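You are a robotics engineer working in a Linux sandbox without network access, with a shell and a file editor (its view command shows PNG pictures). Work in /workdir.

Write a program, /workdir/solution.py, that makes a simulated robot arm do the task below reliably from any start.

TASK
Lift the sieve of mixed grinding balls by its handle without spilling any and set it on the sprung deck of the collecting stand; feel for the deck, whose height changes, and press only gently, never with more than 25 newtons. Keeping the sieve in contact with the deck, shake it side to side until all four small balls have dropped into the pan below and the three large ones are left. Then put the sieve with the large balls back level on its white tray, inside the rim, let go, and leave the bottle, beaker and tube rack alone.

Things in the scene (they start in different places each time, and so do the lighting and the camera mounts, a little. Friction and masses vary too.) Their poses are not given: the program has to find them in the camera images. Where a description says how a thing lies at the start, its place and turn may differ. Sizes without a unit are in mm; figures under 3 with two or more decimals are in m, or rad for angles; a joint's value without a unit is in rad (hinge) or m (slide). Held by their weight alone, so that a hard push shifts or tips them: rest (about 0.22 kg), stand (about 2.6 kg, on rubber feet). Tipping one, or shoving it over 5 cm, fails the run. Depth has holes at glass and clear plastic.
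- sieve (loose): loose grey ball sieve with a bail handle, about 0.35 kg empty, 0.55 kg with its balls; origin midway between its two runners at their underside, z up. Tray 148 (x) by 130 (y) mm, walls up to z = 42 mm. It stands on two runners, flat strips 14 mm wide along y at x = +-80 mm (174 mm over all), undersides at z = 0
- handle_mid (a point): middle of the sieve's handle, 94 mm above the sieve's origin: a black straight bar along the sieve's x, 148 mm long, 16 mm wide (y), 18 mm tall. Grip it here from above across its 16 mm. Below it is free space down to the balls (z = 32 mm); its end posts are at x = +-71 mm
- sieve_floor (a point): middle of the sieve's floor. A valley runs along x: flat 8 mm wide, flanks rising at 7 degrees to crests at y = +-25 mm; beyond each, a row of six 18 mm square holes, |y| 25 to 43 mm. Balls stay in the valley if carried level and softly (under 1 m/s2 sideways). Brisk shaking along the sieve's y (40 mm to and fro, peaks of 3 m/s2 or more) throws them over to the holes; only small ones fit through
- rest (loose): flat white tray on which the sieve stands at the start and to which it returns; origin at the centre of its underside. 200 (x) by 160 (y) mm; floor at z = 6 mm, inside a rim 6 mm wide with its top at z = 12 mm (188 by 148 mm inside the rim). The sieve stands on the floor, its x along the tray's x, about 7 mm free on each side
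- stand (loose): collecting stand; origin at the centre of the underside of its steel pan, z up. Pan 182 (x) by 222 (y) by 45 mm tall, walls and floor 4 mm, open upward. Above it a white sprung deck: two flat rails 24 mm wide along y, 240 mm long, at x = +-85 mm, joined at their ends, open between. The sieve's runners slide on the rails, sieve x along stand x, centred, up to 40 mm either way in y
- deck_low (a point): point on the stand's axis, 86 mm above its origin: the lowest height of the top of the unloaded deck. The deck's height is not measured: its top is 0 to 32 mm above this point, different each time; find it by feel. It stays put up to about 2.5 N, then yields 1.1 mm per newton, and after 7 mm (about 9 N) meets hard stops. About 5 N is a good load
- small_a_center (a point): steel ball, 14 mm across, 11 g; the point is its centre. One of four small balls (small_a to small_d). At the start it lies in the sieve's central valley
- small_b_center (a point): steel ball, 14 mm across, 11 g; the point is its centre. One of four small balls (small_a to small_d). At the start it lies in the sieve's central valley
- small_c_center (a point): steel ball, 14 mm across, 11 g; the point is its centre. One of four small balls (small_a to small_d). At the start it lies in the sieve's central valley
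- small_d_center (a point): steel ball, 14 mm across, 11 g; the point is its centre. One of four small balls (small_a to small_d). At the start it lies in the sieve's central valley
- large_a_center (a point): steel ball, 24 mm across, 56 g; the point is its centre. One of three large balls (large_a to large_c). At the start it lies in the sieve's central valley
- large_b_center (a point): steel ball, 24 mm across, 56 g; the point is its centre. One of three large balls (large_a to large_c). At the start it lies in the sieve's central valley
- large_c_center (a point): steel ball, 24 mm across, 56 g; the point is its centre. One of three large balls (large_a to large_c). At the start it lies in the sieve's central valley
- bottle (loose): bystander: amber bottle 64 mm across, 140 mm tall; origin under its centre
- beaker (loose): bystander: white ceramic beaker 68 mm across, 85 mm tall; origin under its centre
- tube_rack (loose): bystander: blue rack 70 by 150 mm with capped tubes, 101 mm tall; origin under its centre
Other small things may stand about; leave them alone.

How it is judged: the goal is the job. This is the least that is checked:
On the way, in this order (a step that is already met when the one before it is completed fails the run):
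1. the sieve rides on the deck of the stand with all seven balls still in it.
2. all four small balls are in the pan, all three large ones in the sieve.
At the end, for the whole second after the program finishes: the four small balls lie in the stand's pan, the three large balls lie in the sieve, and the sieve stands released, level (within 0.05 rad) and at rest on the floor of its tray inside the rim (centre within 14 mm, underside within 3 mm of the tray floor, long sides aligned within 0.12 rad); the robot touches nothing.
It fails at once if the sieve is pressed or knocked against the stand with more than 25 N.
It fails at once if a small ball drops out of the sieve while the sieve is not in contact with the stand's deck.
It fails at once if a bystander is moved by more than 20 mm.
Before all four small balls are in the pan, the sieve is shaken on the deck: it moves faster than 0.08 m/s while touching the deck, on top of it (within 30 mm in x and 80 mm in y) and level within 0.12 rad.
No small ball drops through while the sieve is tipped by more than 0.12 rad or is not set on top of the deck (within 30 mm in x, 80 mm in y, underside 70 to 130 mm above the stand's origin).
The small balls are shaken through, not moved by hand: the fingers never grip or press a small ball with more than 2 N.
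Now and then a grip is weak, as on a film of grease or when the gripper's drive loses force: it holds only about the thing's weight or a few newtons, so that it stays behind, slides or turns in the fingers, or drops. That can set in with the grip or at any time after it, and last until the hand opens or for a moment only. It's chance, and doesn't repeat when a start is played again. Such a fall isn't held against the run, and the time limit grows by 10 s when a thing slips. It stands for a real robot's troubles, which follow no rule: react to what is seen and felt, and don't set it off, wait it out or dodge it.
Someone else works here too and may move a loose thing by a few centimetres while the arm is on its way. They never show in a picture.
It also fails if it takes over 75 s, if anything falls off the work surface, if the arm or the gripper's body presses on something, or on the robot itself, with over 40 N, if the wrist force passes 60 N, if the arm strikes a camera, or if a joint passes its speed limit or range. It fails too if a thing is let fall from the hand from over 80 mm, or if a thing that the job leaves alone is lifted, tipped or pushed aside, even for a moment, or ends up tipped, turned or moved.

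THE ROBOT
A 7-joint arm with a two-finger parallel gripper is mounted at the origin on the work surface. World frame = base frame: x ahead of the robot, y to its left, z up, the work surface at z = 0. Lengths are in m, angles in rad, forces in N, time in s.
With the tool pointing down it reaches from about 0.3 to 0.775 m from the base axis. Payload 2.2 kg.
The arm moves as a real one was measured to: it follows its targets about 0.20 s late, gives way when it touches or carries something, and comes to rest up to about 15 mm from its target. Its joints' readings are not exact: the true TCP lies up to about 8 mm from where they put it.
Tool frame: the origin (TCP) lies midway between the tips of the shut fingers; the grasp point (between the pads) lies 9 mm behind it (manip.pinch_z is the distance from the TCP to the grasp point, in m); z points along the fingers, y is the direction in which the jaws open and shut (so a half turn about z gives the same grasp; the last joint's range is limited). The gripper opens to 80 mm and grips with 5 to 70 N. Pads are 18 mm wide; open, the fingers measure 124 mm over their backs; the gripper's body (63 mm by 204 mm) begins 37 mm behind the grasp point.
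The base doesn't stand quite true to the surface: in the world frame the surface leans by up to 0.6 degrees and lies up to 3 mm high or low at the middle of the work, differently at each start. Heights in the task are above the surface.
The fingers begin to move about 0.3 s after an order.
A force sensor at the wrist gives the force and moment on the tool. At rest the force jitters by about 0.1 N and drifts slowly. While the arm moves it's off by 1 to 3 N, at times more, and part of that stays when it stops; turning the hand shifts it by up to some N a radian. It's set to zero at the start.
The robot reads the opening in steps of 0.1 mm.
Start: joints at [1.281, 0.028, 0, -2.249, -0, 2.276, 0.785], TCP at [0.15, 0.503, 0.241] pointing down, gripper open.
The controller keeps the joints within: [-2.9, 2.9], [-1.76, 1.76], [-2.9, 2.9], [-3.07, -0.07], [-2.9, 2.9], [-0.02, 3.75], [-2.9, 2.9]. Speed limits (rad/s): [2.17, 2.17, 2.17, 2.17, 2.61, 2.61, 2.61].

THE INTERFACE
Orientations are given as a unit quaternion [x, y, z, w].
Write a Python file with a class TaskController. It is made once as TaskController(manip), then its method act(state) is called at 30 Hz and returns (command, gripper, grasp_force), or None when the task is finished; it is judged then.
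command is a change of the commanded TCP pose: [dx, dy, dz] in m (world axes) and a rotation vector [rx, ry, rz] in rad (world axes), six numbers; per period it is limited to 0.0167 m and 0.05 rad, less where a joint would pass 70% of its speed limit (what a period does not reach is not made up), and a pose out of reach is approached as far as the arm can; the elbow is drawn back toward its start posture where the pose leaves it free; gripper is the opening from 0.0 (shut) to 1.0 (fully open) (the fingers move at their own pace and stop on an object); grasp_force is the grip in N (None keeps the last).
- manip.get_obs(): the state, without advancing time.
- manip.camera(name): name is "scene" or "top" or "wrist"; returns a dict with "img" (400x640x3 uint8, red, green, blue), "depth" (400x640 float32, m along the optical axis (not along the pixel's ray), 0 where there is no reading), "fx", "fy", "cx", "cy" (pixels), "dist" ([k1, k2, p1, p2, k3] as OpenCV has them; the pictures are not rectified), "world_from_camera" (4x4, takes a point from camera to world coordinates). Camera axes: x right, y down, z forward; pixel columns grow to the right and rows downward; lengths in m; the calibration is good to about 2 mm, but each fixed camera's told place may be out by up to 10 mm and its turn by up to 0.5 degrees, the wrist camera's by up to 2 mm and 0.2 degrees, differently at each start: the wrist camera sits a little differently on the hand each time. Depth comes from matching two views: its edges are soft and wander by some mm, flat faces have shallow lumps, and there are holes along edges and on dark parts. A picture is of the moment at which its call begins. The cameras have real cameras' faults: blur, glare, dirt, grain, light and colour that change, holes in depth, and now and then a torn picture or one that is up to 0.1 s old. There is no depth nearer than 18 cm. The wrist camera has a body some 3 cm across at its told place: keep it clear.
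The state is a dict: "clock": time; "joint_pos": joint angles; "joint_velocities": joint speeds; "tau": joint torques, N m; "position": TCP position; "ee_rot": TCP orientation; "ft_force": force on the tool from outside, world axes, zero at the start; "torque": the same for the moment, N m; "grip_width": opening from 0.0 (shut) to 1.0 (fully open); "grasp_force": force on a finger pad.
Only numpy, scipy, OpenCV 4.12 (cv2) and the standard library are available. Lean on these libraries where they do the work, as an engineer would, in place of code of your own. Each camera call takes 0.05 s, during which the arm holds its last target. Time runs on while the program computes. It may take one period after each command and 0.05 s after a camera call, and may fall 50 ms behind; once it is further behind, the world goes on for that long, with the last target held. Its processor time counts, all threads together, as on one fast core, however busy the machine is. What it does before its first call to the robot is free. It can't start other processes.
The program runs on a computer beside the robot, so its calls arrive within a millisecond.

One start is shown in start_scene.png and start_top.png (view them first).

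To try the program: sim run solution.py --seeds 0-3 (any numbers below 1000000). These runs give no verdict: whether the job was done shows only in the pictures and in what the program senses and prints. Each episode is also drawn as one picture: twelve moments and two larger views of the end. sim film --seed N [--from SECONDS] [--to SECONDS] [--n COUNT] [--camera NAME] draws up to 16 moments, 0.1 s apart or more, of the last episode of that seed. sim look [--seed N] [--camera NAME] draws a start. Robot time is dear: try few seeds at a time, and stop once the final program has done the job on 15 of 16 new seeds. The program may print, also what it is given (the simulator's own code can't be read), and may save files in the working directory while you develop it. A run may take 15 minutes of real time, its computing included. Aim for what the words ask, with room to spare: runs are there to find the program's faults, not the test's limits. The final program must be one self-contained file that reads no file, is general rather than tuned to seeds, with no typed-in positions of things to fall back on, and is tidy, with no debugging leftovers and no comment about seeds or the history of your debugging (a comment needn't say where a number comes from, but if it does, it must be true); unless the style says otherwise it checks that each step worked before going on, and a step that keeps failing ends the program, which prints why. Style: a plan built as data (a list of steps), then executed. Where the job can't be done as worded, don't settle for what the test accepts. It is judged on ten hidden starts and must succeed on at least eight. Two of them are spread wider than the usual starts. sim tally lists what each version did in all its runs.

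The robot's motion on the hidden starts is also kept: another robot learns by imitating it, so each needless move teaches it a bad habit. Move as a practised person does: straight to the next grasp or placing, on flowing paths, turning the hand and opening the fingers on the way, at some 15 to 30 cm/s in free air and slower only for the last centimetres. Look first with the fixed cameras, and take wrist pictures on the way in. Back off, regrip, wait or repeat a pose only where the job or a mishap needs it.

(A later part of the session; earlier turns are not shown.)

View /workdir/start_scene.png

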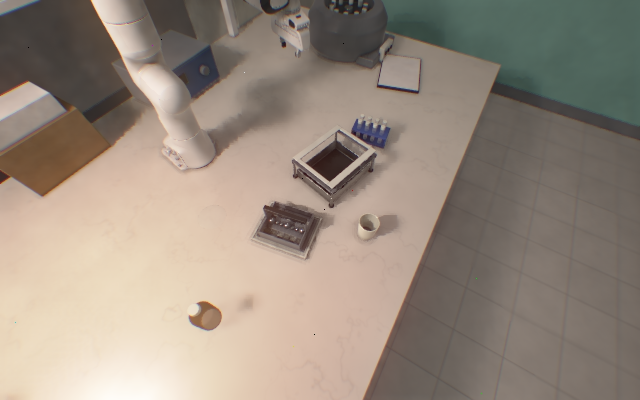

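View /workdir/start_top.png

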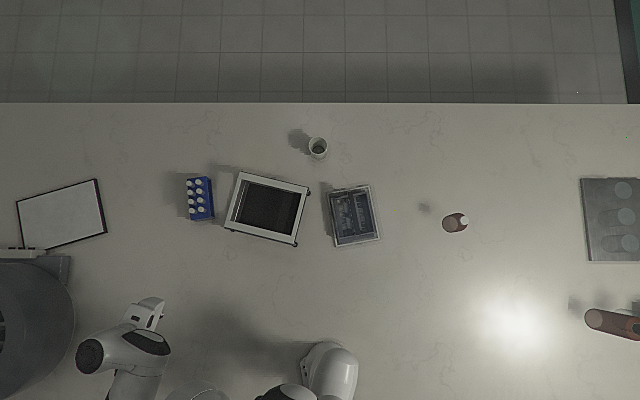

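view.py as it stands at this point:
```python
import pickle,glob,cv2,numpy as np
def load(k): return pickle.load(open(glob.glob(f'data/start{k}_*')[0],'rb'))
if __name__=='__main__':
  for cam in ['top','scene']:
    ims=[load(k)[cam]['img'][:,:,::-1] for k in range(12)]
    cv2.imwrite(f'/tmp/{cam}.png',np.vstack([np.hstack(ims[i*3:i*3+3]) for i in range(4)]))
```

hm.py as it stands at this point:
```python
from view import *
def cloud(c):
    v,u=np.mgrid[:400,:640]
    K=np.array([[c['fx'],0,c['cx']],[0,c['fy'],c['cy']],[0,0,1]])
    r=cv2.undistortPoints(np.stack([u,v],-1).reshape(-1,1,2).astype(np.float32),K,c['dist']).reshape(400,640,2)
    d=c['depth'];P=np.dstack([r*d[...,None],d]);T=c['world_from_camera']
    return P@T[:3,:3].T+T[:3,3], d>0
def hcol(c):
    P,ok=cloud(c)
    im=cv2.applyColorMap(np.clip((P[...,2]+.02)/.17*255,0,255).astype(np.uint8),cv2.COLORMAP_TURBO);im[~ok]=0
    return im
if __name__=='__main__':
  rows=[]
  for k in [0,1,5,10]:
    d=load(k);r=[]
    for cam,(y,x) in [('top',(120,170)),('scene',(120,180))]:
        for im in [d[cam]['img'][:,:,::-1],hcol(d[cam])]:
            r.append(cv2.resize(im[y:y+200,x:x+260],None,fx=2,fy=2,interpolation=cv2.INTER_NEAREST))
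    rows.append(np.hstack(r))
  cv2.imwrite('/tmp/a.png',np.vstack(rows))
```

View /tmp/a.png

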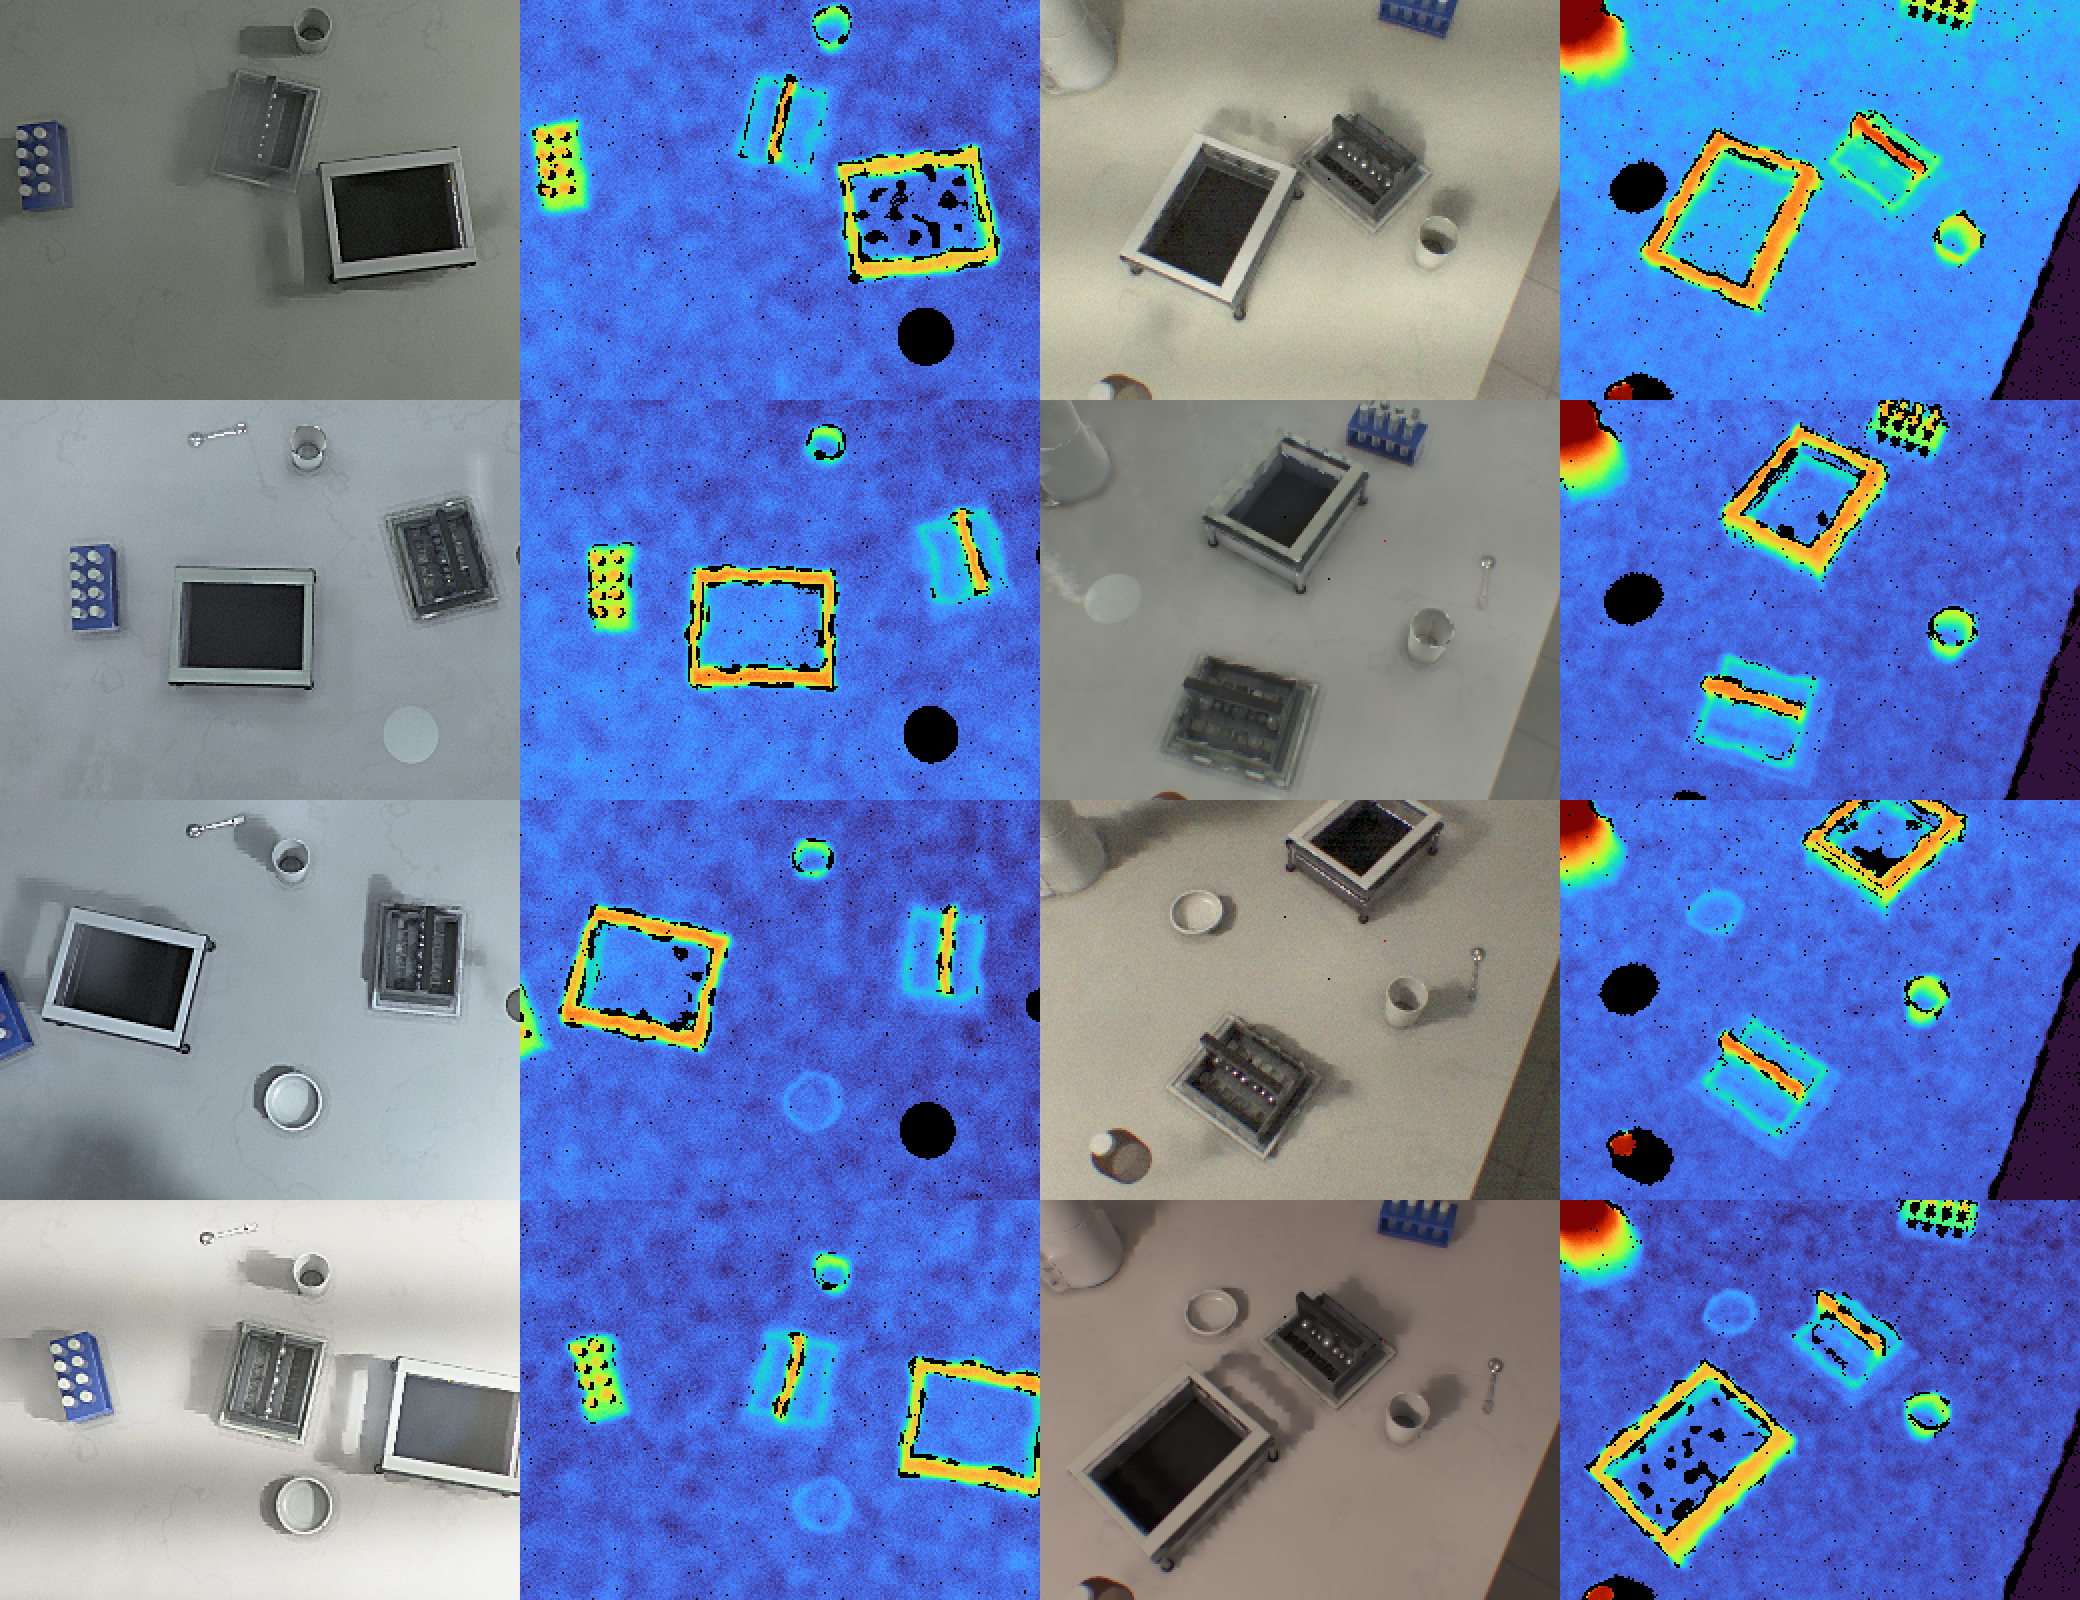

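```bash
cd /workdir; cat > co.py <<'E'
import numpy as np, cv2
cv2.setNumThreads(1)
def rot2(a): return np.array([[np.cos(a),-np.sin(a)],[np.sin(a),np.cos(a)]])
def cloud(c,stride=1):
    v,u=np.mgrid[0:400:stride,0:640:stride].astype(np.float32)
    x,y=(u-c['cx'])/c['fx'],(v-c['cy'])/c['fy']
    r2=x*x+y*y;k=c['dist'];g=1/(1+r2*(k[0]+r2*(k[1]+r2*k[4])))
    d=c['depth'][::stride,::stride];ok=d>0
    P=np.stack([(x*g*d)[ok],(y*g*d)[ok],d[ok]],-1);T=c['world_from_camera']
    return P@T[:3,:3].T+T[:3,3]
LO=np.array([0.15,-0.6]);CELL=.005;SH=(150,240)
def plane(P):
    Q=P[::7];Q=Q[abs(Q[:,2])<.035];A=np.c_[Q[:,:2],np.ones(len(Q))];w=np.array([0,0,np.median(Q[:,2])])
    for t in(.015,.008,.005):
        k=abs(A@w-Q[:,2])<t;w=np.linalg.lstsq(A[k],Q[k,2],rcond=None)[0]
    return w
def hmap(c):
    P=cloud(c);ij=((P[:,:2]-LO)/CELL);k=(ij>=0).all(1)&(ij<SH).all(1)&(P[:,2]>-.04);P=P[k];ij=ij[k].astype(int)
    w=plane(P);h=P[:,2]-P[:,:2]@w[:2]-w[2]
    H=np.full(SH,-1,np.float32);o=np.argsort(h);H[ij[o,0],ij[o,1]]=h[o]
    return H,w
def box(x,y,a,b): return (abs(x)<=a)&(abs(y)<=b)
def templ(kind,a):
    g=np.arange(-36,37)*CELL;X,Y=np.meshgrid(g,g,indexing='ij');x=X*np.cos(a)+Y*np.sin(a);y=-X*np.sin(a)+Y*np.cos(a)
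    if kind=='stand':
        pos=box(x,y,.097,.12)&~box(x,y,.073,.106);neg=box(x,y,.06,.09)|(box(x,y,.12,.143)&~box(x,y,.105,.128))
    else:
        pos=box(x,y,.074,.008);neg=box(x,y,.105,.07)&~box(x,y,.084,.018)
    return (pos/pos.sum()-(3 if kind=='sieve' else 1)*neg/neg.sum()).astype(np.float32)
ANG=np.arange(-90,90,4)*np.pi/180
TP={k:[templ(k,a) for a in ANG] for k in('stand','sieve')}
def find(M,kind):
    best=(-9,)
    for a,t in zip(ANG,TP[kind]):
        s=cv2.filter2D(M,-1,t,borderType=cv2.BORDER_CONSTANT);_,v,_,(j,i)=cv2.minMaxLoc(s)
        if v>best[0]:best=(v,*(LO+(np.array([i,j])+.5)*CELL),a)
    return np.array(best)
def high(H): return ((H>.072)&(H<.135)).astype(np.float32)
if __name__=='__main__':
    from view import load;import time
    np.set_printoptions(precision=3,suppress=True,linewidth=200)
    for k in range(12):
        d=load(k)
        for cam in('top','scene'):
            t=time.time();H,w=hmap(d[cam]);t1=time.time();print(k,cam[:3],find(high(H),'stand'),find(high(H),'sieve'),w*1000,round(t1-t,3),round(time.time()-t1,3))
E
python3 co.py
```

```text
0 top [ 0.795  0.468 -0.167  0.105] [ 0.885  0.378 -0.177 -1.501] [-2.702  7.083  2.26 ] 0.091 0.195
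0 sce [ 0.837  0.453 -0.167  0.105] [ 0.829  0.537 -0.152 -1.431] [-6.135 11.99  17.289] 0.047 0.188
1 top [ 0.827  0.432  0.118 -0.035] [ 0.884  0.552 -0.247  0.244] [-12.298   6.625   8.032] 0.055 0.191
1 sce [ 0.747  0.443  0.103 -0.035] [ 0.947  0.557 -0.262  0.175] [-7.385  2.367  4.171] 0.047 0.225
2 top [ 0.737  0.458  0.188 -0.175] [0.856 0.378 0.248 1.431] [ 8.42  -2.435 -7.087] 0.051 0.198
2 sce [ 0.661  0.453  0.198 -0.175] [ 0.892  0.562 -0.237  0.035] [ 11.666   0.276 -16.024] 0.045 0.188
3 top [ 0.801  0.502 -0.052 -0.244] [ 0.868  0.412 -0.078  1.361] [ 4.714  8.765 11.583] 0.065 0.28
3 sce [ 0.782  0.493 -0.042 -0.244] [ 0.797  0.568 -0.107  1.361] [ 0.232 14.204 -4.52 ] 0.051 0.28
4 top [ 0.764  0.598 -0.237 -0.175] [ 0.868  0.517 -0.182  1.361] [-6.701  0.427 -5.518] 0.062 0.299
4 sce [ 0.796  0.593 -0.242 -0.175] [ 0.865  0.517 -0.182  1.431] [-11.266  -2.805  16.517] 0.064 0.33
5 top [ 0.856  0.522  0.302 -0.244] [ 0.86   0.552 -0.217 -0.105] [-1.937  9.257 -0.696] 0.061 0.297
5 sce [ 0.64   0.517  0.297 -0.244] [ 0.903  0.562 -0.222 -0.105] [-4.429  4.358  4.349] 0.061 0.307
6 top [ 0.768  0.498 -0.092 -0.105] [ 0.864  0.417 -0.042 -1.571] [-6.294 -1.899  2.456] 0.06 0.309
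6 sce [ 0.856  0.502 -0.088 -0.105] [ 0.853  0.583 -0.142  1.501] [-4.08   4.484 10.612] 0.054 0.3
7 top [0.707 0.483 0.118 0.175] [ 0.904  0.392  0.138 -1.431] [10.782  8.037 -3.48 ] 0.06 0.301
7 sce [0.708 0.478 0.128 0.175] [ 0.792  0.573  0.098 -1.361] [-0.275 10.176  5.76 ] 0.061 0.29
8 top [ 0.763  0.583 -0.292 -0.105] [ 0.833  0.493 -0.287  1.501] [-4.228 -2.847  2.964] 0.058 0.277
8 sce [ 0.861  0.588 -0.287 -0.035] [ 0.869  0.502 -0.282  1.501] [ 1.053 -6.431  0.95 ] 0.045 0.195
9 top [0.777 0.458 0.052 0.244] [ 0.892  0.618 -0.217  0.105] [-5.629 -4.538 -0.687] 0.045 0.2
9 sce [0.751 0.443 0.052 0.244] [ 0.879  0.598 -0.217  0.105] [-4.3    3.385  3.52 ] 0.048 0.225
10 top [ 0.801  0.427 -0.252 -0.175] [ 0.865  0.343 -0.242  1.431] [-2.583 -4.209  1.739] 0.039 0.19
10 sce [ 0.852  0.432 -0.257 -0.175] [ 0.843  0.522 -0.237  1.361] [-0.703 -4.756 -3.582] 0.038 0.194
11 top [ 0.819  0.463 -0.112  0.175] [ 0.878  0.552 -0.097 -1.361] [-8.257 10.837  5.216] 0.045 0.194
11 sce [ 0.847  0.468 -0.107  0.175] [ 0.824  0.552 -0.092 -1.431] [-3.501  9.119  8.436] 0.044 0.206
```

```bash
cd /workdir; sed '/^if __name__/,$d' co.py > ex1.py; cat >> ex1.py <<'E'
from scipy.spatial.transform import Rotation as R
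import pickle,time
def down(y): return R.from_euler('z',y)*R.from_euler('x',np.pi)
class TaskController:
    def __init__(s,m): s.m=m; s.g=None; s.log=[]; s.pics=[]; s.grip=1.
    def act(s,st):
        s.st=st
        if s.g is None: s.p=st['position'].copy(); s.R=R.from_quat(st['ee_rot']); s.g=s.run()
        try: p,Rr=next(s.g)
        except StopIteration:
            pickle.dump((s.log,s.pics,s.info),open(f'/workdir/data/ex1_{s.info[0][1]:.3f}.pkl','wb')); return None
        c=np.r_[p-s.p,(Rr*s.R.inv()).as_rotvec()]; s.p=p.copy(); s.R=Rr
        s.log.append(dict(st,cmd=p.copy(),cmdR=Rr.as_quat()))
        return c,s.grip,40
    def move(s,p,yaw,T):
        p0=s.p.copy();R0=s.R;rv=(down(yaw)*R0.inv()).as_rotvec();n=int(T*30)
        for i in range(1,n+1):
            u=i/n;u=u**3*(10-15*u+6*u*u); yield p0+(np.array(p)-p0)*u,R.from_rotvec(rv*u)*R0
    def hold(s,T):
        for i in range(int(T*30)): yield s.p,s.R
    def pic(s,n): s.pics.append((n,s.m.get_obs(),s.m.camera(n)))
    def run(s):
        H,w=hmap(s.m.camera('top'));M=high(H);a=find(M,'stand')
        I,J=np.mgrid[:SH[0],:SH[1]];q=(np.dstack([I,J])*CELL+LO-a[1:3])@rot2(a[3]);M[box(q[...,0],q[...,1],.115,.135)]=0
        b=find(M,'sieve');print(a,b);s.info=(a,b)
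        yield from s.move([*a[1:3],.3],a[3],3); yield from s.hold(1); s.pic('wrist')
        yield from s.move([*b[1:3],.25],b[3],2); yield from s.hold(1); s.pic('wrist')
        yield from s.move([*b[1:3],.19],b[3],1); yield from s.hold(1); s.pic('wrist')
        yield from s.move([*b[1:3],.14],b[3],1); yield from s.hold(1); s.pic('wrist');s.pic('top');s.pic('scene')
        yield from s.move([*a[1:3],.22],a[3],2); yield from s.hold(1); s.pic('wrist');s.pic('top');s.pic('scene')
        p0=s.p.copy();ey=np.r_[rot2(a[3])[:,1],0]
        for f,A in((1.5,.025),(2,.022),(2.5,.02)):
            n=int(30*6/f)
            for i in range(n+1):
                t=i/30;e=min(1,t*f,(6/f-t)*f); yield p0+ey*A*e*np.sin(2*np.pi*f*t),s.R
            yield from s.hold(.7)
E
sim run ex1.py --seeds 0-1; ls data pics
```

```text
seed 0: ran (27.5 s, 0.1 s of it while the program computed)
  peaks (forces smoothed over 0.04 s; joint_speed as a share of its limit): {'wrist_N': 2.43, 'joint_speed': 0.4}
  printed:
    [ 0.79487181  0.4675     -0.1675      0.10471976] [ 0.63157898  0.6325      0.0625     -0.2443461 ]
seed 1: ran (27.57 s, 0.17 s of it while the program computed)
  peaks (forces smoothed over 0.04 s; joint_speed as a share of its limit): {'wrist_N': 2.56, 'joint_speed': 0.4}
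  printed:
    [ 0.82741934  0.4325      0.1175     -0.03490659] [ 0.88421059  0.5525     -0.2475      0.2443461 ]
seed 0 drawn, picture: /workdir/pics/film_15_0.png
seed 1 drawn, picture: /workdir/pics/film_15_1.png
2 run
data:
ex1_0.432.pkl
ex1_0.468.pkl
start0_19270.pkl
start10_48950.pkl
start11_50280.pkl
start1_25663.pkl
start2_26189.pkl
start3_26857.pkl
start4_31523.pkl
start5_37298.pkl
start6_38606.pkl
start7_38636.pkl
start8_43103.pkl
start9_48174.pkl

pics:
film_15_0.png
film_15_1.png
```

```bash
cd /workdir; cat > pl.py <<'E'
import numpy as np,cv2
COL=[(0,0,220),(0,150,0),(220,0,0),(0,0,0),(200,0,200),(0,160,200)]
def plot(panels,fn,W=1600,Hh=220):
    out=[]
    for name,t,ys in panels:
        im=np.full((Hh,W,3),255,np.uint8);ys=np.array(ys,float).reshape(len(t),-1);lo,hi=np.nanmin(ys),np.nanmax(ys);hi+=1e-9
        X=lambda x:(60+(x-t[0])/(t[-1]-t[0])*(W-70));Y=lambda y:(Hh-18-(y-lo)/(hi-lo)*(Hh-30))
        st=10**np.floor(np.log10((hi-lo)/2));st*=1 if (hi-lo)/st<9 else 2
        for y in np.arange(np.ceil(lo/st)*st,hi,st):
            cv2.line(im,(60,int(Y(y))),(W,int(Y(y))),(220,)*3);cv2.putText(im,f'{y:.4g}' if abs(y)>1e-9 else '0',(0,int(Y(y))+4),0,.4,(0,0,0))
        for x in np.arange(np.ceil(t[0]),t[-1],1):
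            cv2.line(im,(int(X(x)),0),(int(X(x)),Hh-18),(220,)*3);cv2.putText(im,f'{x:.0f}',(int(X(x))-5,Hh-4),0,.4,(0,0,0))
        for k in range(ys.shape[1]): cv2.polylines(im,[(np.c_[X(t),Y(ys[:,k])]*16).astype(np.int32)],False,COL[k%6],1,cv2.LINE_AA,4)
        cv2.putText(im,name,(70,14),0,.5,(0,0,0));out.append(im)
    cv2.imwrite(fn,np.vstack(out))
E
cat > a1.py <<'E'
import pickle;from pl import *;from hm import hcol
from scipy.spatial.transform import Rotation as R
rows=[]
for f in('0.468','0.432'):
    log,pics,info=pickle.load(open(f'data/ex1_{f}.pkl','rb'))
    w=[c for n,s,c in pics if n=='wrist'];w=[w[0],w[1],w[2],w[3]]
    rows+= [np.hstack([c['img'][:,:,::-1] for c in w[:3]]),np.hstack([hcol(c) for c in w[:3]])]
cv2.imwrite('/tmp/a.png',np.vstack(rows))
g=lambda k:np.array([l[k] for l in log]);t=g('clock');p=g('position');c=g('cmd')
cd=np.stack([np.interp(t-.2,t,c[:,i]) for i in range(3)],1)
re=(R.from_quat(g('ee_rot'))*R.from_quat(g('cmdR')).inv()).as_rotvec();k=t>14
plot([('pos',t,p),('err mm',t,np.clip((p-cd)*1e3,-20,20)),('rot err',t,np.clip(re,-.05,.05)),('F',t,g('ft_force')),('T',t,g('torque')),('y',t[k],np.c_[p[k,1],c[k,1]]),('z',t[k],np.c_[p[k,2],c[k,2]])],'/tmp/b.png')
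print(np.unique(np.round(np.diff(t),4),return_counts=True))
E
python3 a1.py
```

View /tmp/a.png

View /tmp/b.png

```text
(array([0.0333, 0.0334, 0.0833, 0.1833, 0.2583]), array([505, 256,   3,   2,   1]))
```

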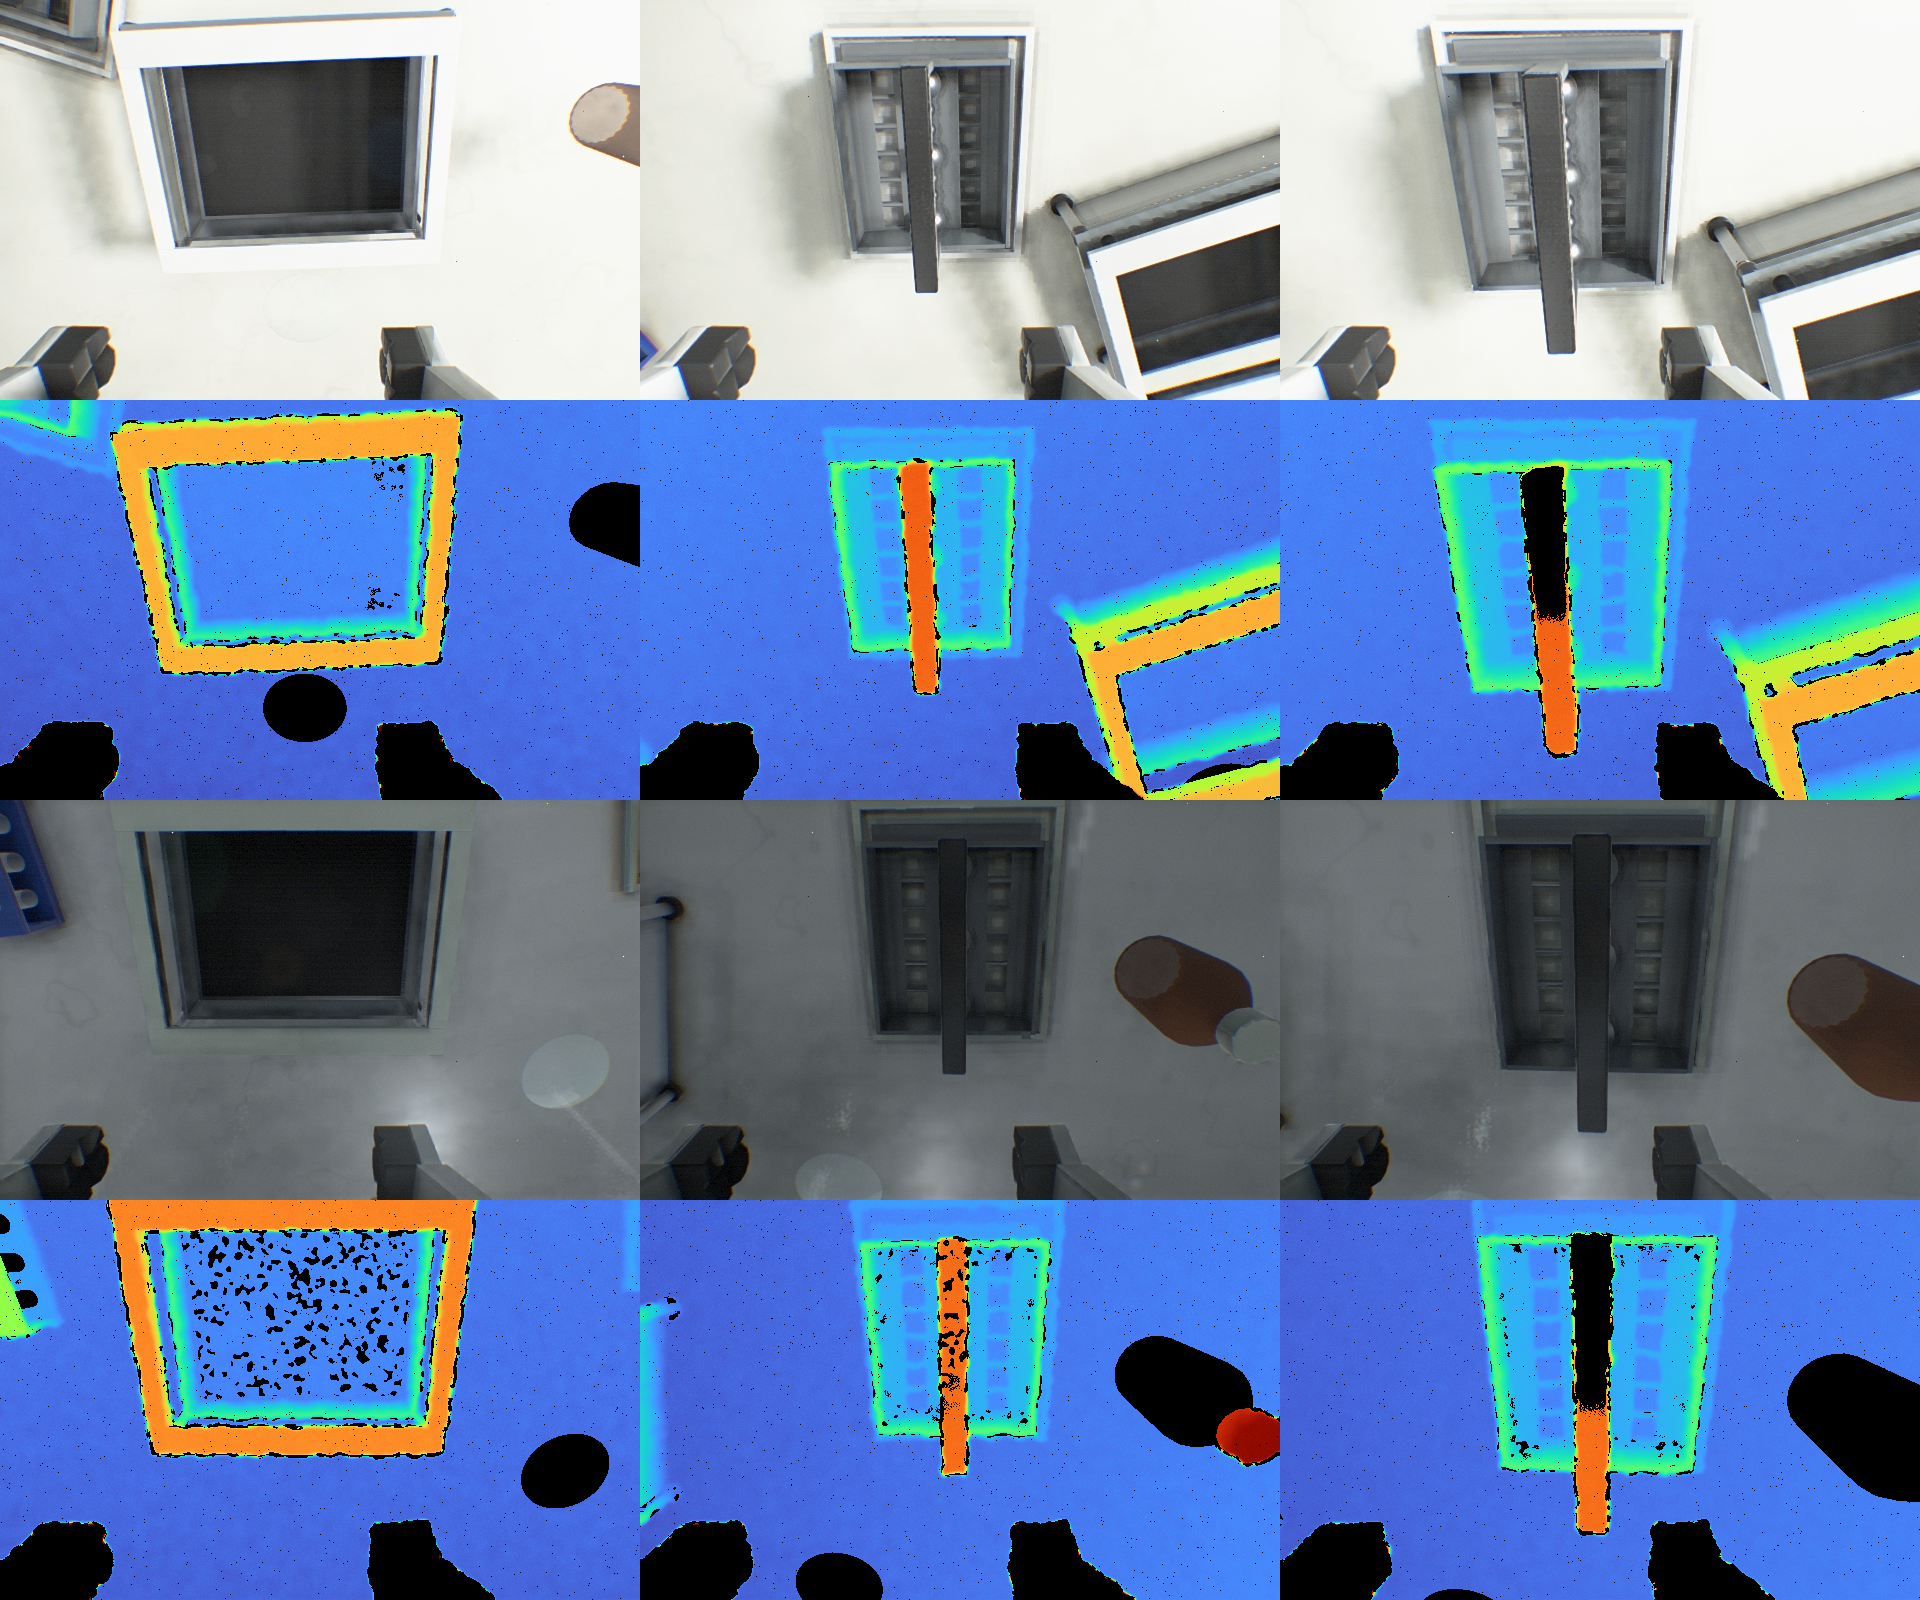

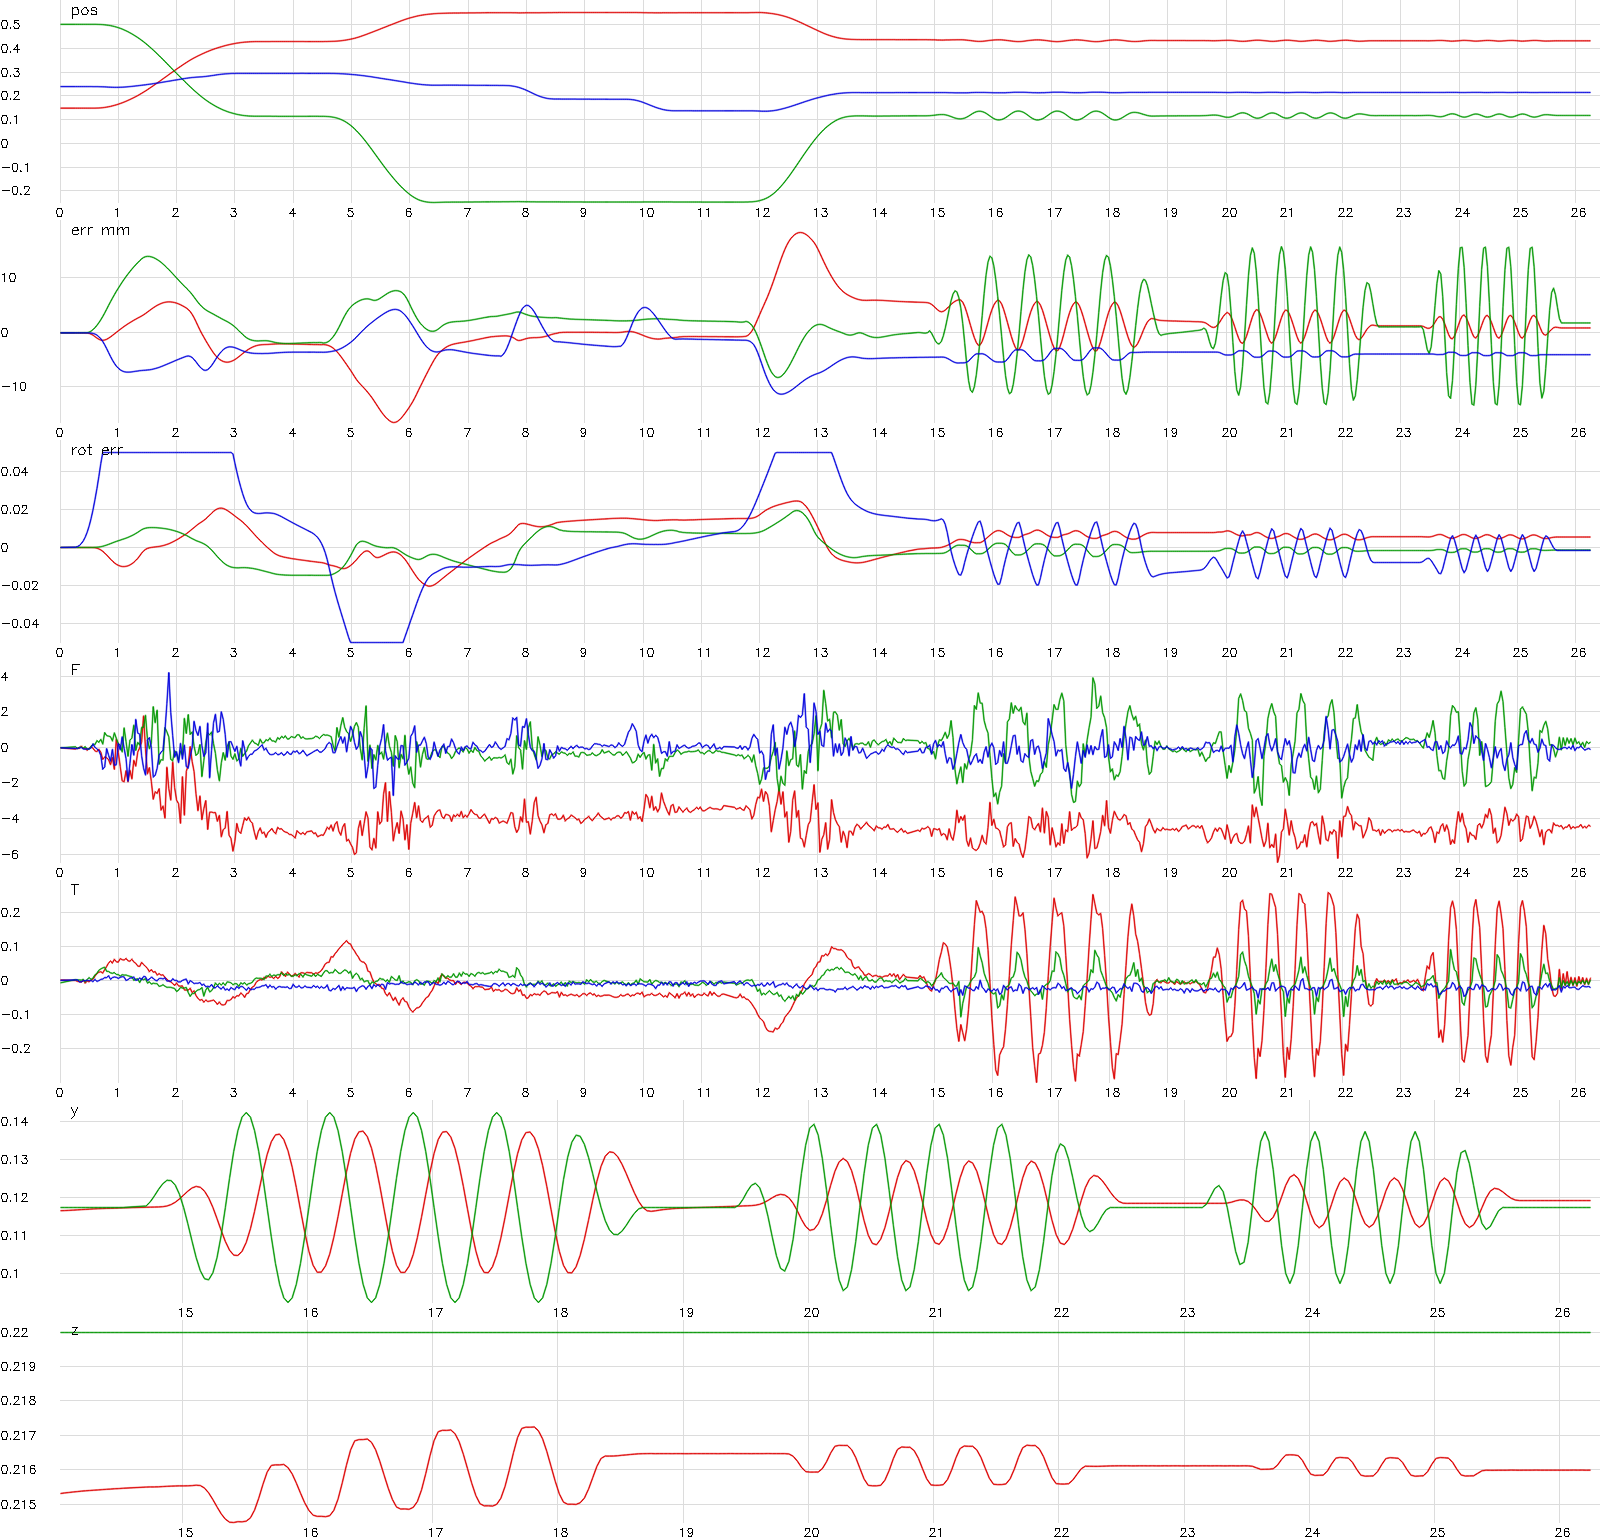

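```bash
cd /workdir; cat > vis.py <<'E'
import cv2
import numpy as np
from scipy.spatial.transform import Rotation

cv2.setNumThreads(1)

def turn(angle):
    c, s = np.cos(angle), np.sin(angle)
    return np.array([[c, -s], [s, c]])

def box(x, y, half_x, half_y):
    return (np.abs(x) <= half_x) & (np.abs(y) <= half_y)

class View:
    rays = {}
    def __init__(self, name, shot):
        self.img = shot["img"]
        self.K = np.array([[shot["fx"], 0, shot["cx"]], [0, shot["fy"], shot["cy"]], [0, 0, 1]])
        self.dist = np.asarray(shot["dist"], float)
        self.R, self.eye = shot["world_from_camera"][:3, :3], shot["world_from_camera"][:3, 3]
        depth = self.depth = shot["depth"]
        if name not in self.rays:
            v, u = np.indices(depth.shape, np.float32)
            flat = cv2.initInverseRectificationMap(self.K, self.dist, None, np.eye(3), depth.shape[::-1], cv2.CV_32FC2)[0] if 0 else None
            x, y = (u - shot["cx"]) / shot["fx"], (v - shot["cy"]) / shot["fy"]
            g = 1 / self.bulge(x * x + y * y)
            self.rays[name] = np.dstack([x * g, y * g, np.ones_like(x)]).astype(np.float32)
        rays = self.rays[name]
        pts = (rays[::6, ::6] * depth[::6, ::6, None])[depth[::6, ::6] > 0] @ self.R.T + self.eye
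        self.plane = self.fit_surface(pts)
        n = np.array([-self.plane[0], -self.plane[1], 1])
        self.height = (rays @ (n @ self.R).astype(np.float32)) * depth + np.float32(n @ self.eye - self.plane[2])
        self.height[depth <= 0] = np.nan

    def bulge(self, r2):
        k = self.dist
        return 1 + r2 * (k[0] + r2 * (k[1] + r2 * k[4]))

    @staticmethod
    def fit_surface(pts):
        pts = pts[(np.abs(pts[:, 2]) < 0.035)&(np.hypot(pts[:,0]-.5,pts[:,1])<.6)]
        A = np.c_[pts[:, :2], np.ones(len(pts))]
        w = np.array([0, 0, np.percentile(pts[:, 2],40)])
        for tol in (0.012, 0.006, 0.003, 0.003):
            k = np.abs(A @ w - pts[:, 2]) < tol
            w = np.linalg.lstsq(A[k], pts[k, 2], rcond=None)[0]
        return w

    def sample(self, image, xy, level):
        z = xy @ self.plane[:2] + self.plane[2] + level
        p = (np.dstack([xy, z]) - self.eye) @ self.R
        x, y = p[..., 0] / p[..., 2], p[..., 1] / p[..., 2]
        g = self.bulge(np.minimum(x * x + y * y, 2))
        u, v = x * g * self.K[0, 0] + self.K[0, 2], y * g * self.K[1, 1] + self.K[1, 2]
        return cv2.remap(image, u.astype(np.float32), v.astype(np.float32), cv2.INTER_NEAREST, borderValue=np.nan)

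def grid(pose, half, cell):
    n = np.round(np.array(half)/cell).astype(int)
    x, y = np.meshgrid(np.arange(-n[0], n[0]+1)*cell, np.arange(-n[1], n[1]+1)*cell, indexing="ij")
    return np.dstack([x, y]) @ turn(pose[2]).T + pose[:2]
E
cat > ex2.py <<'E'
E
python3 - <<'E'
import pickle,sys,time
sys.path.insert(0,'/workdir')
from vis import *
rows=[]
for f in('0.468','0.432'):
    log,pics,info=pickle.load(open(f'/workdir/data/ex1_{f}.pkl','rb'))
    w=[c for n,s,c in pics if n=='wrist']
    r=[]
    for c,pose,lev in((w[0],info[0][1:],None),(w[1],info[1][1:],.109),(w[1],info[1][1:],.048),(w[1],info[1][1:],.012)):
        t=time.time();v=View('wrist',c)
        if lev is None: lev=np.nanmedian(v.height[v.height>.08])
        h=v.sample(v.height,grid(pose,(.13,.14),.0006),lev);print(time.time()-t,v.plane,lev)
        im=cv2.applyColorMap(np.clip(np.nan_to_num(h-lev)/.016*127+127,0,255).astype(np.uint8),cv2.COLORMAP_TURBO);im[np.isnan(h)]=255;r.append(im)
    rows.append(np.hstack(r))
cv2.imwrite('/tmp/a.png',np.vstack(rows))
E
```

View /tmp/a.png

```text
0.05671548843383789 [ 0.01413567 -0.00491638 -0.00421184] 0.09351385
0.0380244255065918 [ 0.01960316  0.00272416 -0.00748211] 0.109
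0.03383135795593262 [ 0.01960316  0.00272416 -0.00748211] 0.048
0.02181720733642578 [ 0.01960316  0.00272416 -0.00748211] 0.012
0.043926239013671875 [ 0.01136246 -0.00163339 -0.00110467] 0.10203458
0.03233695030212402 [ 0.00385185 -0.0156384  -0.00293115] 0.109
0.02554798126220703 [ 0.00385185 -0.0156384  -0.00293115] 0.048
0.02398085594177246 [ 0.00385185 -0.0156384  -0.00293115] 0.012
```

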